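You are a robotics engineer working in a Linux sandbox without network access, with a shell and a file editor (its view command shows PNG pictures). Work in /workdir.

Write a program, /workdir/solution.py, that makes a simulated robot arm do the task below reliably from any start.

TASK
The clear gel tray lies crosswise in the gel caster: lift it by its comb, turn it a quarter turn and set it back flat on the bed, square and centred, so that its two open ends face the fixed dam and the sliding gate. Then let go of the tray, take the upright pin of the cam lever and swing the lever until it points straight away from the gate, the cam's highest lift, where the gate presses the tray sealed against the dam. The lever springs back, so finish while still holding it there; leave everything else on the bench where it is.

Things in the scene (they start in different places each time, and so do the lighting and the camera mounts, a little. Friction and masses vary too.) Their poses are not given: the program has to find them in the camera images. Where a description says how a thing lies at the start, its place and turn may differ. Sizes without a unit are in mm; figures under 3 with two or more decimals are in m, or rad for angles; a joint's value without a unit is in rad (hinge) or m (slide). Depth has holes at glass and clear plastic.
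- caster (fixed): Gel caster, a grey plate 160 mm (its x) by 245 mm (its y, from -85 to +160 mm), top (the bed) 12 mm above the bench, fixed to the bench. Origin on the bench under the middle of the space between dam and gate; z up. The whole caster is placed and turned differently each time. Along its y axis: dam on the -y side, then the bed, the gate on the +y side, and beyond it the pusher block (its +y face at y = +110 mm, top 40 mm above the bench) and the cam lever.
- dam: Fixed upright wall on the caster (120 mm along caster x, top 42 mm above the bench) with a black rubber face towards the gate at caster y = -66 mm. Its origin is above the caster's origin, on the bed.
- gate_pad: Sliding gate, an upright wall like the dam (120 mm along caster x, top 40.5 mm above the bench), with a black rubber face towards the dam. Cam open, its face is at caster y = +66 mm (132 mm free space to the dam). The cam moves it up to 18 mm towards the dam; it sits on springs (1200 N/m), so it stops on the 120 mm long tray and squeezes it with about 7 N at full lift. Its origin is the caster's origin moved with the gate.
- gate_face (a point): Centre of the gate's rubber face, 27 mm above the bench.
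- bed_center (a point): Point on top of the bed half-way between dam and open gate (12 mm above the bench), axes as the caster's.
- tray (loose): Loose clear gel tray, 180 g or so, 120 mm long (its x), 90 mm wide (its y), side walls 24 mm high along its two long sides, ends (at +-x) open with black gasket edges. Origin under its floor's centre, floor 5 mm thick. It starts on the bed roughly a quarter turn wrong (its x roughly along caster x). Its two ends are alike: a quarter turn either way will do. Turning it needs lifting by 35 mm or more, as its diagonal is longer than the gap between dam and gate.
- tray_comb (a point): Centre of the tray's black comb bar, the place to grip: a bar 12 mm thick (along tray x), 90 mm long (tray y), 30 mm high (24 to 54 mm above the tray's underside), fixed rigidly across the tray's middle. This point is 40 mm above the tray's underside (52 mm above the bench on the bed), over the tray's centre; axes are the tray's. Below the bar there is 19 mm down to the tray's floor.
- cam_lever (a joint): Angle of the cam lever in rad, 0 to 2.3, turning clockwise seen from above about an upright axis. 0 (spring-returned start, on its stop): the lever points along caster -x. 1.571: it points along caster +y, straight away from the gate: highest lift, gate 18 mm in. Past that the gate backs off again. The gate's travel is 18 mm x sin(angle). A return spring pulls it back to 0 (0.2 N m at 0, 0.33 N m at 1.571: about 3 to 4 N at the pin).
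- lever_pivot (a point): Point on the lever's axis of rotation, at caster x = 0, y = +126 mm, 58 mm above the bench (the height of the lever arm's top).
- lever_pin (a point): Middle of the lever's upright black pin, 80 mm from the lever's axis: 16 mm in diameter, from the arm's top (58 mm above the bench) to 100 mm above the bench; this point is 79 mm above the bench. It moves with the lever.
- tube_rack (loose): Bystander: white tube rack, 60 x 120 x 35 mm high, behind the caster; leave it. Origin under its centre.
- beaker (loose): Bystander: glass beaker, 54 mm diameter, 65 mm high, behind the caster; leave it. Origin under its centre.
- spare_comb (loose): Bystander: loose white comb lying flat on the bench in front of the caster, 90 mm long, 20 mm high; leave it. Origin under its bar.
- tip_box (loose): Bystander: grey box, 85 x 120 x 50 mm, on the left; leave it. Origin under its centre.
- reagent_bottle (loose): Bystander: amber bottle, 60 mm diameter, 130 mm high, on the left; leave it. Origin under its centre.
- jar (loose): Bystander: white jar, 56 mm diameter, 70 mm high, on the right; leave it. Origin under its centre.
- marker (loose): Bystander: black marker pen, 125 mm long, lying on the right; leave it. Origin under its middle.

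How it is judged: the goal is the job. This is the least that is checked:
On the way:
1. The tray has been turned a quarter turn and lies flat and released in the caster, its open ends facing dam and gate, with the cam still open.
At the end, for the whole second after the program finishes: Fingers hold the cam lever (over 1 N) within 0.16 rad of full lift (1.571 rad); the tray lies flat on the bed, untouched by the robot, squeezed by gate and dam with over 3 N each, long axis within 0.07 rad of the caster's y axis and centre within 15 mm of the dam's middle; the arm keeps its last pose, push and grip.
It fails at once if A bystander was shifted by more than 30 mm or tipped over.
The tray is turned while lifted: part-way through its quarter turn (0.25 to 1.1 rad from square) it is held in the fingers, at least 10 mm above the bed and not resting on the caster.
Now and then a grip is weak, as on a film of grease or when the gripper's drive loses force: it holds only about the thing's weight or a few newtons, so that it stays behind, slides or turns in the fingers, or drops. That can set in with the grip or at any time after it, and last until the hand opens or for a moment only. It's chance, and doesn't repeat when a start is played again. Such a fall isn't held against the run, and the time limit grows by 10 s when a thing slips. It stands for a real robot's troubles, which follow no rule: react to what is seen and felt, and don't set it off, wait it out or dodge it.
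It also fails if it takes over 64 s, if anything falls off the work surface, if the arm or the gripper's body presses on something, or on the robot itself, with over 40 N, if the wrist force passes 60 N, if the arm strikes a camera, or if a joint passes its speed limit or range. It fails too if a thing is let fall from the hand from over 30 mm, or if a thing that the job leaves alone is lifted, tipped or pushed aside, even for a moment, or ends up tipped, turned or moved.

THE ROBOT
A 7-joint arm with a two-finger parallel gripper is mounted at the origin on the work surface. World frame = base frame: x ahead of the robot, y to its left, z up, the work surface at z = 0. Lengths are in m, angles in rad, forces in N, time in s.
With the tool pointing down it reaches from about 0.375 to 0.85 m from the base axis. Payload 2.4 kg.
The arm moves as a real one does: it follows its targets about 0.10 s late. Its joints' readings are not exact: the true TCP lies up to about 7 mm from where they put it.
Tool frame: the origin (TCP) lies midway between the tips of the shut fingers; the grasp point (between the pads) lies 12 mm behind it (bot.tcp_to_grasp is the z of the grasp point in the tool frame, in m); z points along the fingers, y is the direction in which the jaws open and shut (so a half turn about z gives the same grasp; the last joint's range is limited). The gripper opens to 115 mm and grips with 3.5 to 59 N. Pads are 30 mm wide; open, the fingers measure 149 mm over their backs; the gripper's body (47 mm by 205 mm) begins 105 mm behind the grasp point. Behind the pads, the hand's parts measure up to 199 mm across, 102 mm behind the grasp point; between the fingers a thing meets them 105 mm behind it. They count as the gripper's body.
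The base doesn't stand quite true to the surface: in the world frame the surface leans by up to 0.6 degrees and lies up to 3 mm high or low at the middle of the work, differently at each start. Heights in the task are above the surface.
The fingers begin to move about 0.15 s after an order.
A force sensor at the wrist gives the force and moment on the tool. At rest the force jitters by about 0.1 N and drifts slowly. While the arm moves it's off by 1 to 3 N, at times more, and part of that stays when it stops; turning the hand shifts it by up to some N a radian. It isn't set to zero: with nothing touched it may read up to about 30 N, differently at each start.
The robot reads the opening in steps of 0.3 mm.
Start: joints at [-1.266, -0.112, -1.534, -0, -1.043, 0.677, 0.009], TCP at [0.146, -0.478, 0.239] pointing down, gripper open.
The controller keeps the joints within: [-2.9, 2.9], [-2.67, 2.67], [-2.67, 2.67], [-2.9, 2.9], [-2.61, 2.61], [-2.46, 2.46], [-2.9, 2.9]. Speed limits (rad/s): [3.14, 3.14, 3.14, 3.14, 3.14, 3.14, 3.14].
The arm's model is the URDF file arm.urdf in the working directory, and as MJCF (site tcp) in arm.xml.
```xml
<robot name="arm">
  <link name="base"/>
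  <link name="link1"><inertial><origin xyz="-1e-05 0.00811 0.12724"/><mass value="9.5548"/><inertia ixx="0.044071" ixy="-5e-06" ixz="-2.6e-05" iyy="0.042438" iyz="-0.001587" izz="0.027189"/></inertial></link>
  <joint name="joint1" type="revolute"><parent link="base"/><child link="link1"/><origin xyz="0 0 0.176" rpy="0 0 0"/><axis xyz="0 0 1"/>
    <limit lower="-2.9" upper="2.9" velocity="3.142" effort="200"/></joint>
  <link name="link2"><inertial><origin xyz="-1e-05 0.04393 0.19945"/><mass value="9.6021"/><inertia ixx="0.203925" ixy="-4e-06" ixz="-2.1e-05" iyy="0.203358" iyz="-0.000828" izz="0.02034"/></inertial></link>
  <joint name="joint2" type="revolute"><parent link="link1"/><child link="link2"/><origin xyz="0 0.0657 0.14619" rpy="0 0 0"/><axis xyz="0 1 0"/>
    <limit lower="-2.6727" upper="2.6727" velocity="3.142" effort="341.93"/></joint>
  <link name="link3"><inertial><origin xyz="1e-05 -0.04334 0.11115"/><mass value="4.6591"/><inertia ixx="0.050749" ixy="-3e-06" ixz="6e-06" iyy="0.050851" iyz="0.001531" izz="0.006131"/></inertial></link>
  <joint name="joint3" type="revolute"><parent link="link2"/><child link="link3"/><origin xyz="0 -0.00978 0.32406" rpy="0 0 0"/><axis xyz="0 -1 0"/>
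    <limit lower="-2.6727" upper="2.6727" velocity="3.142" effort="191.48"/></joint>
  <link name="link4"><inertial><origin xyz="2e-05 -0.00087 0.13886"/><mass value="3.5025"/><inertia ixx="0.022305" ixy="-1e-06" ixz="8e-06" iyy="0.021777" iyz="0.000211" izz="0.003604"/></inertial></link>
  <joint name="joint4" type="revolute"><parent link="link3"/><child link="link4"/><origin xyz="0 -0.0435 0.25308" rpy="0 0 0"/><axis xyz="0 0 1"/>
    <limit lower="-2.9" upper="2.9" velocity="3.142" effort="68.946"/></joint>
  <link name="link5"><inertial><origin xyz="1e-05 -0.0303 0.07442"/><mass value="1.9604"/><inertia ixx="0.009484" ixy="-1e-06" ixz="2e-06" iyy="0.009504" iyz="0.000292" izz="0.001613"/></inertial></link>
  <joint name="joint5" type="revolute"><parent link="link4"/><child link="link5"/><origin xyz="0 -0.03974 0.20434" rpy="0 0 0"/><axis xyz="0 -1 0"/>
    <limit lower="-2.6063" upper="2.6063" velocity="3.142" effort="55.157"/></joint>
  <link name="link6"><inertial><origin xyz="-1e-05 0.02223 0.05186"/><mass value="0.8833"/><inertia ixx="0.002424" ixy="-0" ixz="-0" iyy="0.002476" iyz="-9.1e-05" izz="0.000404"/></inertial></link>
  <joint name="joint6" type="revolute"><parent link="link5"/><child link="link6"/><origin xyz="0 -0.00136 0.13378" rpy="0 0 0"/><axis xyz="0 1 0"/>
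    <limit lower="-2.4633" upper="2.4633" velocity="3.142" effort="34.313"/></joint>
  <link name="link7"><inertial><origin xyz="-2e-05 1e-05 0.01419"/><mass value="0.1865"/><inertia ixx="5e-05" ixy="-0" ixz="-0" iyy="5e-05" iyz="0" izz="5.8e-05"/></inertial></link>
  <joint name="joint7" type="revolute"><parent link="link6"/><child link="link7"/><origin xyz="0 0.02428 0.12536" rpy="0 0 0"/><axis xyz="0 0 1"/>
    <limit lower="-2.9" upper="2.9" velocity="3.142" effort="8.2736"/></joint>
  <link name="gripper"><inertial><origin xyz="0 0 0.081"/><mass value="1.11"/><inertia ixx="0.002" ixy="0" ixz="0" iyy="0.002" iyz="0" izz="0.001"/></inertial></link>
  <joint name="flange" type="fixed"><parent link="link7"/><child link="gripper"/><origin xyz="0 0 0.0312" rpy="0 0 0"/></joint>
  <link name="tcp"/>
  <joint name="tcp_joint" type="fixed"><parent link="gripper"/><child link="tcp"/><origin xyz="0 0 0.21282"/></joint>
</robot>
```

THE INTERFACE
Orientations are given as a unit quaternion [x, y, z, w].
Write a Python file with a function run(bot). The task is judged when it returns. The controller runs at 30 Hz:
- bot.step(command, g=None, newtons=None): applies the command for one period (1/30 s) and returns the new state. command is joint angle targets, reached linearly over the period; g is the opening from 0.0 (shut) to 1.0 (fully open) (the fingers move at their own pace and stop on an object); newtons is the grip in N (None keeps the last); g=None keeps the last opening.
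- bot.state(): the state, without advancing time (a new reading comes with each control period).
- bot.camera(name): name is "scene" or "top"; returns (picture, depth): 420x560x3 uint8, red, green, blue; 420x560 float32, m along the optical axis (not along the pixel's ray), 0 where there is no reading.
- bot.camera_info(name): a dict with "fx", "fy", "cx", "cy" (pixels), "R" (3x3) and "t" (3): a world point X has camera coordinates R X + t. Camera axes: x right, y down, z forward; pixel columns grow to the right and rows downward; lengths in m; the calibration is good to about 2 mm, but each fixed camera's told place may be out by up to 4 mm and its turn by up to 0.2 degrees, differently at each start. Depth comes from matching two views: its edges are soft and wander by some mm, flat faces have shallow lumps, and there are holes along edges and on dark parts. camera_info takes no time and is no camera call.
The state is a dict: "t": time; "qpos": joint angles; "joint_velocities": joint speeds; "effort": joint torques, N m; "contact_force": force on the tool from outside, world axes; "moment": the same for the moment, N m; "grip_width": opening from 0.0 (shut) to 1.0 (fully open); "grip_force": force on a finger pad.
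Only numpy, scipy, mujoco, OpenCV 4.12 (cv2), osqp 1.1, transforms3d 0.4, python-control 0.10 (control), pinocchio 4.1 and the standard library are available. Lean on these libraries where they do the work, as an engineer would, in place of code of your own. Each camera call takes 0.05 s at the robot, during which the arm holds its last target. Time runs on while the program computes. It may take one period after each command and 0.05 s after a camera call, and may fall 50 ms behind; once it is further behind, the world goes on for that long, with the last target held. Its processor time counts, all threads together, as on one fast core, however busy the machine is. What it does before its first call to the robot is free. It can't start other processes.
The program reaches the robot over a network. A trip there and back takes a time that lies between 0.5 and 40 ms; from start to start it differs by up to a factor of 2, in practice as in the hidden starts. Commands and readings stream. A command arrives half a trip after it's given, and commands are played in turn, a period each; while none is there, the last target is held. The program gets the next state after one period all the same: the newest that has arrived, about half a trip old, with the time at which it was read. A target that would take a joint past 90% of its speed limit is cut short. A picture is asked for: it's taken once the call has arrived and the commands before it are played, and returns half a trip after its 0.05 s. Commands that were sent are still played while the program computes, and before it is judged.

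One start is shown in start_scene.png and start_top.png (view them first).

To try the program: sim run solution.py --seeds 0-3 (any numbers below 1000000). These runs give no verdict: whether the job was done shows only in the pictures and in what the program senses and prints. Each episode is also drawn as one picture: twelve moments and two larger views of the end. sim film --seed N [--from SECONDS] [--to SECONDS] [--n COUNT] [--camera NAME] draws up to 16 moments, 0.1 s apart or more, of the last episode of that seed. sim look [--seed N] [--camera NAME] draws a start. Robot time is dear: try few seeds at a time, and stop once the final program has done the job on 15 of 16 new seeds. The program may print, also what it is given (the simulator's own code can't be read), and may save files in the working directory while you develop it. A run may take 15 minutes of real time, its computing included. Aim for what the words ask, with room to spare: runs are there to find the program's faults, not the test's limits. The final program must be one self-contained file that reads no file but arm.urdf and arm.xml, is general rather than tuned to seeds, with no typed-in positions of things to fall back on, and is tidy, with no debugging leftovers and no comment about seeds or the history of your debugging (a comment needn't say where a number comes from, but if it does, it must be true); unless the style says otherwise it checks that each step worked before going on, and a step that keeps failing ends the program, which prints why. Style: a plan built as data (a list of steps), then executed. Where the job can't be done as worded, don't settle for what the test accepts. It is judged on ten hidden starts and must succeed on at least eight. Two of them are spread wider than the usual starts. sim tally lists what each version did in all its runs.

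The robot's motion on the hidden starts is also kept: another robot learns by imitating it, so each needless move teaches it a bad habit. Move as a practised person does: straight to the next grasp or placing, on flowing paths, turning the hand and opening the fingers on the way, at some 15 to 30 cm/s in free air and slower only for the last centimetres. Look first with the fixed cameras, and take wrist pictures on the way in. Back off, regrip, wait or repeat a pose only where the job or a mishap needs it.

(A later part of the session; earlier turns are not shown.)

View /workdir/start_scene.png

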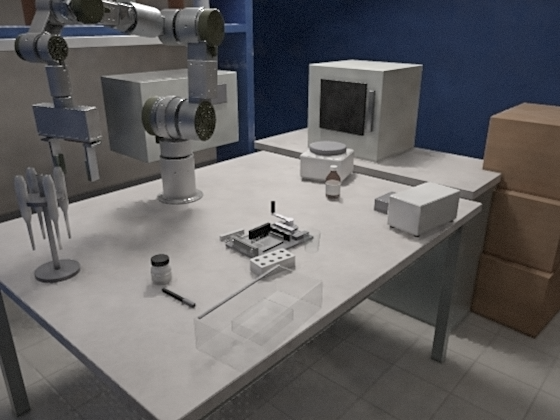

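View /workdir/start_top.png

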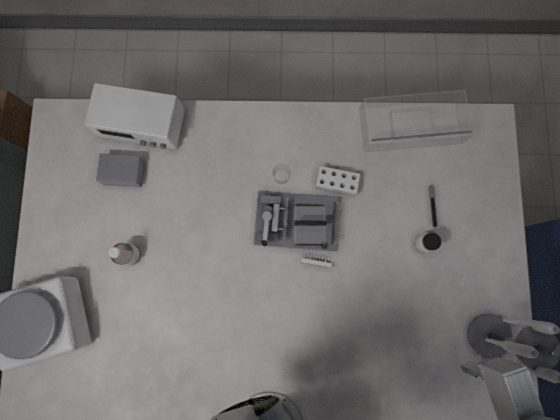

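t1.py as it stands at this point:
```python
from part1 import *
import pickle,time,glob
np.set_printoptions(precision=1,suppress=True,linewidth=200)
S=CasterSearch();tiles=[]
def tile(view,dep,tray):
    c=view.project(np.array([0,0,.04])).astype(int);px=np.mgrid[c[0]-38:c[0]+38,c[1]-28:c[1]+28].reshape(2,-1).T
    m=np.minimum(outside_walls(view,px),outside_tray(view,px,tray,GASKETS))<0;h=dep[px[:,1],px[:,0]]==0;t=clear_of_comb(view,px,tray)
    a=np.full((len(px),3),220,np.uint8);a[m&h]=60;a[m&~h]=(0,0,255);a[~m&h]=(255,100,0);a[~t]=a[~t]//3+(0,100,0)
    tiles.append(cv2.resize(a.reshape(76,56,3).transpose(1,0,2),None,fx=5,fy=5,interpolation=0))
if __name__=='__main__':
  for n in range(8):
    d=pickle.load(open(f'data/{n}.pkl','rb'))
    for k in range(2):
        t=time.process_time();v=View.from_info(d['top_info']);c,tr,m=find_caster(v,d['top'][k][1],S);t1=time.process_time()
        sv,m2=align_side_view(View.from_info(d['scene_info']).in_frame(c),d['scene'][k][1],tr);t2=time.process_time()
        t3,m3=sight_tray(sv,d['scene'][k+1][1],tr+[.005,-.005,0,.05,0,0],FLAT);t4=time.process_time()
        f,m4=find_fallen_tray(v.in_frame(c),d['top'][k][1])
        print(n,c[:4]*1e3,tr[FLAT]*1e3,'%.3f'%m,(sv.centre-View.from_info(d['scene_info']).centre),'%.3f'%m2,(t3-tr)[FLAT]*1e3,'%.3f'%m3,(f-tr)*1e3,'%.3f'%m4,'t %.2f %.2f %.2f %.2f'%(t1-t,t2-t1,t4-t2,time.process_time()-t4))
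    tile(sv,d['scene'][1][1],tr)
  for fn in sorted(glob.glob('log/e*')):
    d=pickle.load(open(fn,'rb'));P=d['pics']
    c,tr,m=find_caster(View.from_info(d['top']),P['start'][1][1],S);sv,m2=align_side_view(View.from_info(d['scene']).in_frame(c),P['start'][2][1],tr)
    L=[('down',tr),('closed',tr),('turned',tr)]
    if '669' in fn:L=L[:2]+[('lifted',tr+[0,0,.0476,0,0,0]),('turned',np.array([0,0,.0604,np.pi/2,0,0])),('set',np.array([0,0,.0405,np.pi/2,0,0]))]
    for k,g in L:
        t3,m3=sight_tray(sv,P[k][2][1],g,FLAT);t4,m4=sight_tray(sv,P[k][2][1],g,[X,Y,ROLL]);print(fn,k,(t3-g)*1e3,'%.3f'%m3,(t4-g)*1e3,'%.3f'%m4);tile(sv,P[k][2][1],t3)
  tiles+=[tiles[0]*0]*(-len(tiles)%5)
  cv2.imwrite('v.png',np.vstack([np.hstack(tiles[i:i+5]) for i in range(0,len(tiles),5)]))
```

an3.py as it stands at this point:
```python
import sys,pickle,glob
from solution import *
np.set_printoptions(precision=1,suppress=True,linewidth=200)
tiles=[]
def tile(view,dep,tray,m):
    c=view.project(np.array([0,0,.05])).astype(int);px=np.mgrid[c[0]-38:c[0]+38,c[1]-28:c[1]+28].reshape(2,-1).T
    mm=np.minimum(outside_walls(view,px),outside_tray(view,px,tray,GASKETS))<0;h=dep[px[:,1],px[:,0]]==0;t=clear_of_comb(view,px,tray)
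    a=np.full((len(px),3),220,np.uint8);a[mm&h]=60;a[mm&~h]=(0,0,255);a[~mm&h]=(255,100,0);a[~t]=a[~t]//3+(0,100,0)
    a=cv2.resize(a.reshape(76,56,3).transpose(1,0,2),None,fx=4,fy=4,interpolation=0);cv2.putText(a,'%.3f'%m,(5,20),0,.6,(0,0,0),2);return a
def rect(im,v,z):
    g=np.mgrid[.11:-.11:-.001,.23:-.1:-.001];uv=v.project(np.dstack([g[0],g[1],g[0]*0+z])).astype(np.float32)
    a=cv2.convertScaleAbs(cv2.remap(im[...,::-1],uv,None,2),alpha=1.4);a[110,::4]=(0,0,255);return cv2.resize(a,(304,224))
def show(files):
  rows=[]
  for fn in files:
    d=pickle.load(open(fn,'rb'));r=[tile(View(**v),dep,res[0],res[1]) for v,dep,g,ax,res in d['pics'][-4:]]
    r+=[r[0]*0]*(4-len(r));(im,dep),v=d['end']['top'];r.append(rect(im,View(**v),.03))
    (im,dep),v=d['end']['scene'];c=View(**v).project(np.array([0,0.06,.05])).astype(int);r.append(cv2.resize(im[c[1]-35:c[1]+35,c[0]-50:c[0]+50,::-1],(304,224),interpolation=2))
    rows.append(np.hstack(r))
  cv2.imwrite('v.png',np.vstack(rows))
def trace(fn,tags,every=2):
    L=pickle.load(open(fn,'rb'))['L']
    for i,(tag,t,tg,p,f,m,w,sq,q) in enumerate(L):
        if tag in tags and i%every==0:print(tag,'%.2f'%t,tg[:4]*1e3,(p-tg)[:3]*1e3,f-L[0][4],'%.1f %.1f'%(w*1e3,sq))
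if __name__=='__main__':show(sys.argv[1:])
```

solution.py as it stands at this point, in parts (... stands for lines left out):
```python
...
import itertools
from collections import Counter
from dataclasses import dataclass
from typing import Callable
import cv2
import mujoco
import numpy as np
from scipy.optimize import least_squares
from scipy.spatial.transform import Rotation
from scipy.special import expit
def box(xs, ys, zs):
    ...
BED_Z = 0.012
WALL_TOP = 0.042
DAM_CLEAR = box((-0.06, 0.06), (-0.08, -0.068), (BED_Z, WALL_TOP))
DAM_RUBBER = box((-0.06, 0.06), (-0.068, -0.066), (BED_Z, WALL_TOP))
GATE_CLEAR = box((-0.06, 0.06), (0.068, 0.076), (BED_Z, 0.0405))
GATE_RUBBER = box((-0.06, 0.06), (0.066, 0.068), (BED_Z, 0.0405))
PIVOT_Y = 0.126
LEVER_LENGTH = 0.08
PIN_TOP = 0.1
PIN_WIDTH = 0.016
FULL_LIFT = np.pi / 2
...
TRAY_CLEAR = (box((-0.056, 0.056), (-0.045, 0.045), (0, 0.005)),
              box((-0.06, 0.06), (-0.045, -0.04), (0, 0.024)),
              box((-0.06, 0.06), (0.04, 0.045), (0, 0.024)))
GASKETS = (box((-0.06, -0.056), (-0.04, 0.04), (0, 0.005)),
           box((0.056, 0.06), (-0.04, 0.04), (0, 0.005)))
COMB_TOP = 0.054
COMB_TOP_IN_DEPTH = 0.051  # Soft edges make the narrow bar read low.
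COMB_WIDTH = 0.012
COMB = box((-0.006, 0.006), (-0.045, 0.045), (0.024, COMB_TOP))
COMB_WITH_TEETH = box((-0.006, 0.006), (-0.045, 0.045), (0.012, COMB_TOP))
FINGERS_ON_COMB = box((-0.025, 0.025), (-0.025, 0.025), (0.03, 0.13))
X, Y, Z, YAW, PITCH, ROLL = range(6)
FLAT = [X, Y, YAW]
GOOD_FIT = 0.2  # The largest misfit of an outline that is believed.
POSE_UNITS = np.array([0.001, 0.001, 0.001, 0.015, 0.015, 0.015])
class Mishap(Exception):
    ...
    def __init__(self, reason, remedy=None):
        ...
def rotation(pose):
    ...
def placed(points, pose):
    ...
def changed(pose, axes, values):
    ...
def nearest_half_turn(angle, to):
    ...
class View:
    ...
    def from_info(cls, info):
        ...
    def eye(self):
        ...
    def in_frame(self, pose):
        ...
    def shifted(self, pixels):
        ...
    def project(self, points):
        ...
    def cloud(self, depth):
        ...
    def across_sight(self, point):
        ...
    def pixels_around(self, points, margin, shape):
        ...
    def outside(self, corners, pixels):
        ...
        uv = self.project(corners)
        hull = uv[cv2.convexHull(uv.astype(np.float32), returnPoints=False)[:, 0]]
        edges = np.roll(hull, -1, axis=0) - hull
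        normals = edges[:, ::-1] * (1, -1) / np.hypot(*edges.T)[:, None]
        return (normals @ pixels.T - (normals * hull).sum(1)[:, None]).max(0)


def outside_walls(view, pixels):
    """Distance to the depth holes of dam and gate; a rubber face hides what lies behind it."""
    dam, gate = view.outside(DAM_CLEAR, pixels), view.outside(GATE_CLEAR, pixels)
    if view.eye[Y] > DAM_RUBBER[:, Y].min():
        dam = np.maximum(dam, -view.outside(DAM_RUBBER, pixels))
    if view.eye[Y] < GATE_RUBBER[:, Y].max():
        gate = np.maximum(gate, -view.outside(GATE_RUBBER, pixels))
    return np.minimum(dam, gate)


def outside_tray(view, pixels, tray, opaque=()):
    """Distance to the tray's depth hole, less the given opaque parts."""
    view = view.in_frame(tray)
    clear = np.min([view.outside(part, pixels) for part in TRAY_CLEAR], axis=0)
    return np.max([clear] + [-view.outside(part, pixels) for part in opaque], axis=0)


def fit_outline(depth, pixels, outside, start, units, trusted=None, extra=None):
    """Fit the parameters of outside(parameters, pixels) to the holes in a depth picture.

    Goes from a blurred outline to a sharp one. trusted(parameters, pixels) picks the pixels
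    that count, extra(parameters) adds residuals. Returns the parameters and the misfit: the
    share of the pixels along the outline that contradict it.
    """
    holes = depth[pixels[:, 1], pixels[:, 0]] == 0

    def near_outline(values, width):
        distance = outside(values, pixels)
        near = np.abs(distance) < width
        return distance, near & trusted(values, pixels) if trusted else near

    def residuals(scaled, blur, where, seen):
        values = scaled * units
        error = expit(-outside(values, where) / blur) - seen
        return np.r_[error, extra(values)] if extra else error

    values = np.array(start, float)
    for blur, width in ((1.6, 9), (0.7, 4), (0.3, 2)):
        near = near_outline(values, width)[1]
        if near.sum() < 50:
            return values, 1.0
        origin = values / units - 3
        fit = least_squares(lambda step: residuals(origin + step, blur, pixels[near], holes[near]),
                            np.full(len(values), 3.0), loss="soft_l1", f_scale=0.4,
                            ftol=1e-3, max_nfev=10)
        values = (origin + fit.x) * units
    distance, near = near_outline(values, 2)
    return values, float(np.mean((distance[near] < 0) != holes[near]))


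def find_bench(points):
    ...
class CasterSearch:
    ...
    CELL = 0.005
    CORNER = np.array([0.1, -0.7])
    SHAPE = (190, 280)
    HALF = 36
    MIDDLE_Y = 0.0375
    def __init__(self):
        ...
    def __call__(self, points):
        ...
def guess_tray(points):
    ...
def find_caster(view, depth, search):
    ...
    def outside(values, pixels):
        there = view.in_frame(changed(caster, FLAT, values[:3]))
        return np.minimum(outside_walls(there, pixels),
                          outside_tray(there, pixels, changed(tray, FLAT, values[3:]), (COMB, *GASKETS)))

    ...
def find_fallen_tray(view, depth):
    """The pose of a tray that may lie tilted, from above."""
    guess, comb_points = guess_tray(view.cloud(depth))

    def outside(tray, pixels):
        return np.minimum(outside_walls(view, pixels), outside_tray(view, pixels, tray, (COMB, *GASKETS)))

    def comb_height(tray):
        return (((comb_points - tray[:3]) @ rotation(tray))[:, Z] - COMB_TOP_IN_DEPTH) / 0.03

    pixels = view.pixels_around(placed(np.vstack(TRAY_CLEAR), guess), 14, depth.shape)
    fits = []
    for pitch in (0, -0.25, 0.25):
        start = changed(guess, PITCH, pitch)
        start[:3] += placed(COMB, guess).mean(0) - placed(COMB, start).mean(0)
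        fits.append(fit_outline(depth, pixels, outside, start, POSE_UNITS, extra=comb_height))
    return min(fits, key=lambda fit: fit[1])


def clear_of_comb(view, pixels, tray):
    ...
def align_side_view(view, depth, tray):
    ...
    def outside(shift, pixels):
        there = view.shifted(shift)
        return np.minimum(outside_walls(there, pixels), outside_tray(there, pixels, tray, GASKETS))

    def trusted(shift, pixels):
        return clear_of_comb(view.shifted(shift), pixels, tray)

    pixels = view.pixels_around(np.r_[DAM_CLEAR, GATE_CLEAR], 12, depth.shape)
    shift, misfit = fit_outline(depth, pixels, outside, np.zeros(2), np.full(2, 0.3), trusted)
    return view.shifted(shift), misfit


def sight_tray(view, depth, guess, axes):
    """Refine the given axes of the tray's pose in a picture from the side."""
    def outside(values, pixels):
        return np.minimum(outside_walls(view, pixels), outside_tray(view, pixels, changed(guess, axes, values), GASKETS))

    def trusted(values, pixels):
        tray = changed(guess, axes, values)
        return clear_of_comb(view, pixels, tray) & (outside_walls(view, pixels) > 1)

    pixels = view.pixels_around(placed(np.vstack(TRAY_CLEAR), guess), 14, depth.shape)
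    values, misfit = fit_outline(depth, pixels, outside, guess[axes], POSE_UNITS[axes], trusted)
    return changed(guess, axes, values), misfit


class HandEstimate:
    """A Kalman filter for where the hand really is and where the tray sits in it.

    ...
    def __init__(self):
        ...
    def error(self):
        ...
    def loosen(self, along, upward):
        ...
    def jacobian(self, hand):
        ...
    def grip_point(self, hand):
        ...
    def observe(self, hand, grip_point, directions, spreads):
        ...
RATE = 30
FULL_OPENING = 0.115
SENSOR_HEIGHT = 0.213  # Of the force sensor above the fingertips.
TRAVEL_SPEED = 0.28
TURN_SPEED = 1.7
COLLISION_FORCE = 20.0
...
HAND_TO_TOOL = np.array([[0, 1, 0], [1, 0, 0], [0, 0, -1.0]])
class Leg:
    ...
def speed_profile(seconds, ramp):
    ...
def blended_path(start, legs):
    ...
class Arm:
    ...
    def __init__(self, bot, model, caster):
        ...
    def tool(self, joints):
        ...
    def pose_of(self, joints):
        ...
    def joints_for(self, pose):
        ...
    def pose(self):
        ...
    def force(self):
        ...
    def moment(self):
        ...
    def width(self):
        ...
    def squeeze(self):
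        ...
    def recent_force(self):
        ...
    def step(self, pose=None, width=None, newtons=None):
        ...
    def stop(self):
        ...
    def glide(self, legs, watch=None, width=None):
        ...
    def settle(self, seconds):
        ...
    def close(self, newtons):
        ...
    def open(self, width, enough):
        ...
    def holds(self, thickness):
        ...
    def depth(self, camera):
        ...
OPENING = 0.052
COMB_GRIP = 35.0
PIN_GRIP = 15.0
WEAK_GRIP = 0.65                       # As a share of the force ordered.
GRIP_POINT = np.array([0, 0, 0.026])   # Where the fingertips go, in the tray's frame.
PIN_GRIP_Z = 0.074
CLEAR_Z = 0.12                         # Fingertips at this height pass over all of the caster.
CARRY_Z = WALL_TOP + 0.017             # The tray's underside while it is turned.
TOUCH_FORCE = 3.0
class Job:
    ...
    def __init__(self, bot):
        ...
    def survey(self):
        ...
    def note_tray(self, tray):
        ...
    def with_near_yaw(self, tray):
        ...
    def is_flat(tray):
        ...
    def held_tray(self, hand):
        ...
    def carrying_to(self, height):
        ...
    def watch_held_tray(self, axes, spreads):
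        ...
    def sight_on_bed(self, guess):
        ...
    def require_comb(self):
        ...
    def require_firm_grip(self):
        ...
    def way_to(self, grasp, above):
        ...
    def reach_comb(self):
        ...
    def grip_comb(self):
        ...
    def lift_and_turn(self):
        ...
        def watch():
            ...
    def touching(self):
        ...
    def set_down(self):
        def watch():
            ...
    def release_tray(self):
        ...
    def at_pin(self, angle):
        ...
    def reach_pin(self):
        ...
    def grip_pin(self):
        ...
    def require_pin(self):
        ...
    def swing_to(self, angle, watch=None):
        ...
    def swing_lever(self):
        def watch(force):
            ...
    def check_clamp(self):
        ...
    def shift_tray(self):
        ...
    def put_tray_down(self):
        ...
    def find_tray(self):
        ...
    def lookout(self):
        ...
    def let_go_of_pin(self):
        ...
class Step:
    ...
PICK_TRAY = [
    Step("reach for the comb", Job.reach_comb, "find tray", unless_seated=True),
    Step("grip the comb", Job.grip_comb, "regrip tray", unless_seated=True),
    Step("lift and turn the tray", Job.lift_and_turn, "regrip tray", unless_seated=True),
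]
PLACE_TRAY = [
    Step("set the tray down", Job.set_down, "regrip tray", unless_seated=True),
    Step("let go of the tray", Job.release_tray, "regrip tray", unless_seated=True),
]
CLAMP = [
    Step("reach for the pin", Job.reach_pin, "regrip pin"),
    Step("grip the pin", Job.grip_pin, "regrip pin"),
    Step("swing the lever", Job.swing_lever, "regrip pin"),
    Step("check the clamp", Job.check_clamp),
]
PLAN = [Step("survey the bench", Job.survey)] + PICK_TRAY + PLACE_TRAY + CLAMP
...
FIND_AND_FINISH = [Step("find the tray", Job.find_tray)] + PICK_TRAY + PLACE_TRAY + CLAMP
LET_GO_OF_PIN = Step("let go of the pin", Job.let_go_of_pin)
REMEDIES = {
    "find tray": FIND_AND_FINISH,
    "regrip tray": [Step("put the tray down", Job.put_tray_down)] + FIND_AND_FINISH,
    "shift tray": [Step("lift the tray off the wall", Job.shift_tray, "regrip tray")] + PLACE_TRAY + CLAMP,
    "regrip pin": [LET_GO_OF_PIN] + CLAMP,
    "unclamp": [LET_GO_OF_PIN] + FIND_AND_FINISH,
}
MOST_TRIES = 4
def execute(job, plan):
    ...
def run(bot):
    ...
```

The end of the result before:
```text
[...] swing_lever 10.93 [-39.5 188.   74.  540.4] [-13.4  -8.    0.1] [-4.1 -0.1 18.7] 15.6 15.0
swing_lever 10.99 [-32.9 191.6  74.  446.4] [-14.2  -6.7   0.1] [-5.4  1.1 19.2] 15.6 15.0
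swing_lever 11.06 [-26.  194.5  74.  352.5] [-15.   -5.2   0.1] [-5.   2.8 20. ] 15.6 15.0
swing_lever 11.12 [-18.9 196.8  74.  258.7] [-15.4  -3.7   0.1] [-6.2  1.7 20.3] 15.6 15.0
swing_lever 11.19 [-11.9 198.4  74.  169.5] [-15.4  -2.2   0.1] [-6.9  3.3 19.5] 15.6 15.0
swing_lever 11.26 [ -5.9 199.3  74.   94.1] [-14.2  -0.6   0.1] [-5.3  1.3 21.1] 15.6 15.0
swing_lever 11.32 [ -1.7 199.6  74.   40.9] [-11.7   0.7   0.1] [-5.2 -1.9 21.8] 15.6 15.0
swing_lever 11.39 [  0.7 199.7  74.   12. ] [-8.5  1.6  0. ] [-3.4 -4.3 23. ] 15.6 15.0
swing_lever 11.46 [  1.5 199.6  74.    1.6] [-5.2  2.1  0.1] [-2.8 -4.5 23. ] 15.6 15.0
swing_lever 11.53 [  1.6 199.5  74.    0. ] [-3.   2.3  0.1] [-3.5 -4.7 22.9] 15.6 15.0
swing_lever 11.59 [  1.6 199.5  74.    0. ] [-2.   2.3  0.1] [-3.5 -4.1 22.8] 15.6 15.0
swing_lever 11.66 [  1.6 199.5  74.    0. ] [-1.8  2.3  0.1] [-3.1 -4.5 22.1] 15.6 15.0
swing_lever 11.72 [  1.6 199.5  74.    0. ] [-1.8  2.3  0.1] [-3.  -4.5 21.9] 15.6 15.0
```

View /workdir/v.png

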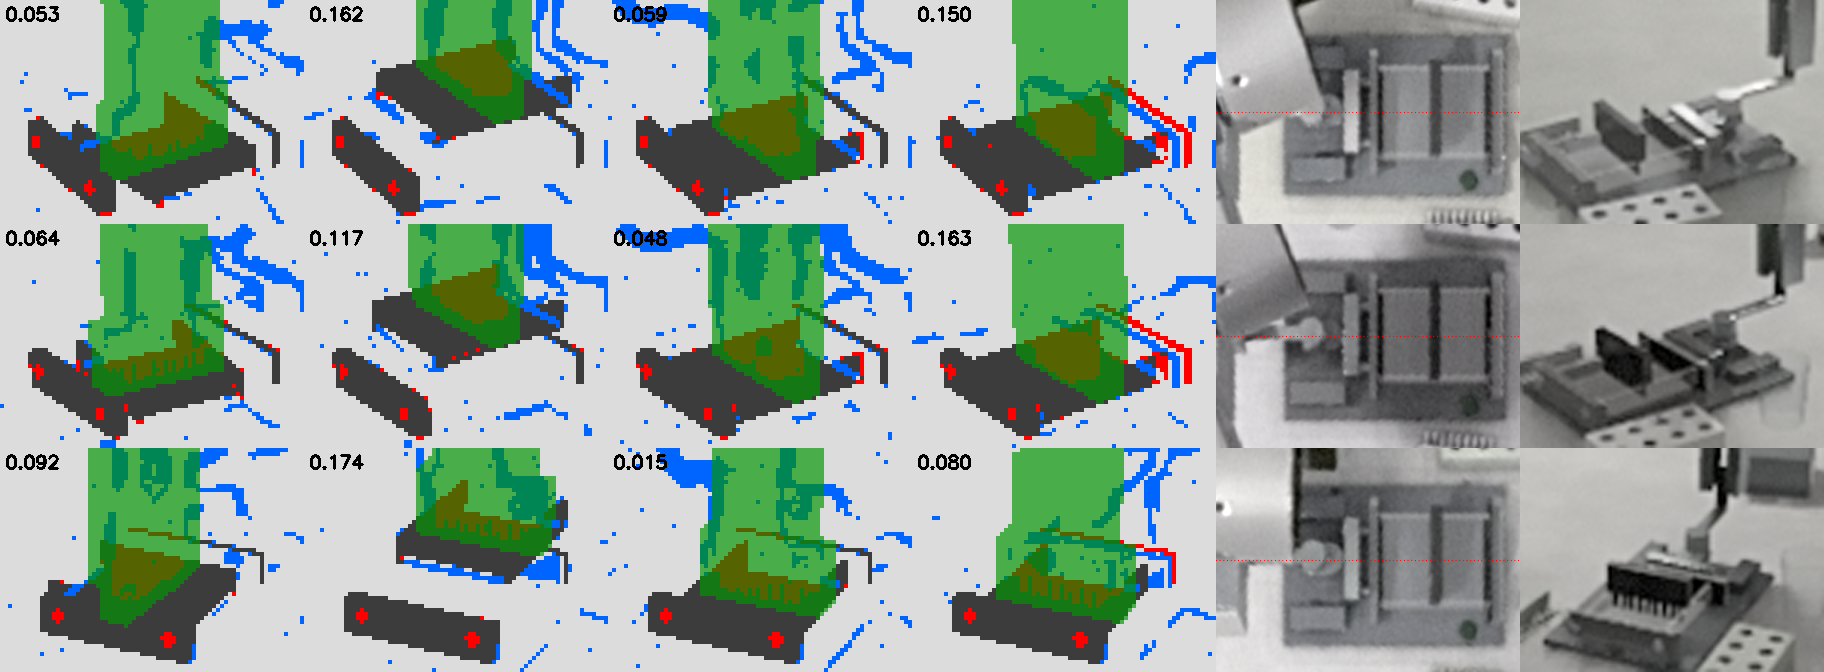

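```bash
cd /workdir; python - <<'E'
s=open('part1.py').read()
s=s.replace('''def outside_walls(view, pixels):
    """Distance to the depth holes of dam and gate; a rubber face hides what lies behind it."""
    dam, gate = view.outside(DAM_CLEAR, pixels), view.outside(GATE_CLEAR, pixels)
''','''def outside_walls(view, pixels, gate_travel=0.0):
    """Distance to the depth holes of dam and gate; a rubber face hides what lies behind it."""
    travel = (0, gate_travel, 0)
    dam, gate = view.outside(DAM_CLEAR, pixels), view.outside(GATE_CLEAR - travel, pixels)
''').replace("-view.outside(GATE_RUBBER, pixels)","-view.outside(GATE_RUBBER - travel, pixels)")
s=s.replace('''def outside_tray(view, pixels, tray, opaque=()):
    """Distance to the tray's depth hole, less the given opaque parts."""
    view = view.in_frame(tray)
    clear = np.min([view.outside(part, pixels) for part in TRAY_CLEAR], axis=0)
    return np.max([clear] + [-view.outside(part, pixels) for part in opaque], axis=0)
''','''def outside_tray(view, pixels, tray):
    """Distance to the tray's depth hole. The gaskets hide the floor's ends, the comb its middle."""
    view = view.in_frame(tray)
    floor, *walls = (view.outside(part, pixels) for part in TRAY_CLEAR)
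    floor = np.max([floor] + [-view.outside(gasket, pixels) for gasket in GASKETS], axis=0)
    return np.maximum(np.min([floor] + walls, axis=0), -view.outside(COMB, pixels))
''')
s=s.replace(", (COMB, *GASKETS))",")").replace(", GASKETS))","))")
s=s.replace('''    share of the pixels along the outline that contradict it.''','''    share of the pixels just inside the outline that have a depth. Stray holes outside it
    say little, as edges and dark parts make them too.''')
s=s.replace('''    return values, float(np.mean((distance[near] < 0) != holes[near]))''','''    inside = near & (distance < 0)
    return values, float(np.mean(~holes[inside])) if inside.sum() >= 25 else 1.0''')
s=s.replace('''def sight_tray(view, depth, guess, axes):''','''def sight_tray(view, depth, guess, axes, gate_travel=0.0):''')
s=s.replace('''        return np.minimum(outside_walls(view, pixels), outside_tray(view, pixels, changed(guess, axes, values)))
''','''        return outside_tray(view, pixels, changed(guess, axes, values))
''')
s=s.replace('''        tray = changed(guess, axes, values)
        return clear_of_comb(view, pixels, tray) & (outside_walls(view, pixels) > 1)
''','''        return clear_of_comb(view, pixels, changed(guess, axes, values))
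''')
s=s.replace('''guess), 14, depth.shape)
    values, misfit = fit_outline(depth, pixels, outside, guess[axes]''','''guess), 14, depth.shape)
    pixels = pixels[outside_walls(view, pixels, gate_travel) > 0.7]
    values, misfit = fit_outline(depth, pixels, outside, guess[axes]''')
open('part1.py','w').write(s)
E
cat part1.py part2.py > solution.py; sed -i 's/tray,GASKETS)/tray)/' an3.py t1.py
cat > t3.py <<'E'
from an3 import *
import time
rng=np.random.default_rng(0)
for fn in sorted(glob.glob('log/r*')):
    d=pickle.load(open(fn,'rb'));print(fn)
    for i,(v,dep,g,ax,res) in enumerate(d['pics']):
        gt=.012*(i==len(d['pics'])-1);v=View(**v);t=time.time();r,m=sight_tray(v,dep,g,ax,gt);t=time.time()-t
        lat=v.across_sight(r[:3])[0];o=[]
        for k in range(8):
            g2=changed(r,[X,Y],r[:2]+.018*np.array([np.cos(k*.785),np.sin(k*.785)]));o.append(lat@(sight_tray(v,dep,g2,ax,gt)[0]-r)[:3]*1e3)
        print('  ',res[0][[0,1,3,5]]*1e3,r[[0,1,3,5]]*1e3,'%.3f %.3fs'%(m,t),np.array(o))
    (im,dep),v=d['end']['top'];r,m=find_fallen_tray(View(**v),dep);print('   top',r*1e3,'%.3f'%m)
S=CasterSearch()
for n in range(8):
    d=pickle.load(open(f'data/{n}.pkl','rb'))
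    v=View.from_info(d['top_info']);c,tr,m=find_caster(v,d['top'][1][1],S)
    sv,m2=align_side_view(View.from_info(d['scene_info']).in_frame(c),d['scene'][0][1],tr)
    o=[sight_tray(sv,d['scene'][k][1],tr,[X,Y]) for k in(1,2,3)]
    wrong=[sight_tray(sv,d['scene'][1][1],g,FLAT)[1] for g in(np.array([0,0,.012,1.57,0,0]),tr+[0,0,.047,0,0,0],np.array([0,0,.059,1.57,0,0]))]
    print(n,'%.3f %.3f'%(m,m2),*[((r-tr)[:2]*1e3,round(m,2)) for r,m in o],np.array(wrong)*100)
E
OMP_NUM_THREADS=1 OPENBLAS_NUM_THREADS=1 python t3.py
```

```text
log/r564_137.pkl
   [ 7.7  2.9 84.4 -0.1] [ 7.   2.9 84.4 -0.1] 0.062 0.015s [0. 0. 0. 0. 0. 0. 0. 0.]
   [   7.2    9.9 1573.5    3.1] [   7.4    9.6 1573.5   -3.1] 0.047 0.024s [-0.1 -0.   0.  -0.1 -0.1 -0.  -0.1  0. ]
   [  -0.7    3.2 1573.2    0. ] [  -0.5   -0.2 1573.7    0. ] 0.034 0.021s [-0.  -0.  -0.  -0.  -0.  -0.  -0.  -0.1]
   [  -0.4    5.2 1587.3    0. ] [   0.1   -6.9 1569.4    0. ] 0.019 0.021s [-0.1 -0.   0.   0.  -0.  -0.   0.  -0. ]
   top [   0.2   -6.2   13.4 1571.7    3.6  -19.2] 0.188
log/r596_79.pkl
   [   0.7    2.  -159.2    0.5] [   0.5    1.8 -159.2    0.5] 0.062 0.014s [ 0.1  0.1  0.1  0.   0.   0.  -0.  -0. ]
   [   5.     5.1 1573.4    2.4] [   5.     5.3 1573.4    2.5] 0.019 0.017s [-0.   0.   0.   0.  -0.   0.1  0.1  0.1]
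   [   0.3    3.6 1575.2    0. ] [   0.6   -0.8 1559.9    0. ] 0.039 0.017s [-0.  -0.2 -0.2 -0.  -0.2 -0.  -0.  -0. ]
   [  -0.1    3.2 1605.9    0. ] [   0.8   -8.3 1585.2    0. ] 0.041 0.022s [-0.  -0.   0.  -0.1  0.1 -0.  -0.1  0. ]
   top [    0.6    -6.2    13.3 -1568.1    -6.3   -20. ] 0.203
log/r670_38.pkl
   [-11.3   0.6 -32.3  -0.4] [-11.6   1.1 -32.3  -0.4] 0.065 0.018s [ 0.1  0.   0.   0.  -0.  -0.   0.   0. ]
   [  13.1   12.5 1569.3    2.3] [  13.3   12.  1569.3    6.3] 0.034 0.033s [-1.6 -1.6 -1.9 -0.  -0.  -0.  -1.7 -1.9]
   [   0.4    1.5 1577.4    0. ] [   0.4    2.  1576.3    0. ] 0.000 0.026s [-0.2 -0.1 -0.  -0.2 -0.2 -0.2  0.  -0.2]
   [   0.6   -7.5 1581.     0. ] [   3.    14.  1495.9    0. ] 0.235 0.028s [-6.5 -9.8 -7.2  0.2  0.1 -0.  -0.  -0. ]
   top [    0.7    -6.4    10.8 -1572.5    -7.1    11.2] 0.181
0 0.026 0.013 (array([-0.6,  0.2]), 0.05) (array([-0.6,  0.5]), 0.05) (array([-0.6,  0.5]), 0.05) [ 9.1 19.1 18.2]
1 0.015 0.058 (array([-0.7, -0.1]), 0.07) (array([-0.9,  0. ]), 0.07) (array([-0.7, -0.1]), 0.07) [21.2 81.6 81.7]
2 0.016 0.050 (array([0.3, 0.8]), 0.07) (array([0.1, 0.9]), 0.06) (array([0.1, 0.8]), 0.06) [20.3 68.6 61.5]
3 0.021 0.100 (array([-0.1, -0.9]), 0.11) (array([-0.8,  0.1]), 0.07) (array([-0.9, -0.2]), 0.08) [12.5 24.5 22.5]
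4 0.015 0.051 (array([-0.6,  0.6]), 0.05) (array([-0.4,  0.6]), 0.04) (array([-0.5,  0.8]), 0.05) [11.2 88.2 21.4]
5 0.017 0.068 (array([0. , 0.5]), 0.12) (array([0.1, 0.3]), 0.1) (array([0.7, 0.1]), 0.1) [22.9 48.2 58.9]
6 0.006 0.081 (array([0.2, 0.4]), 0.09) (array([0.2, 0.4]), 0.09) (array([0.3, 0.5]), 0.09) [22.5 79.4 44.9]
7 0.034 0.053 (array([-0.1,  0.3]), 0.06) (array([-0.2,  0.2]), 0.06) (array([-0.2,  0.3]), 0.06) [12.  84.9 75.3]
```

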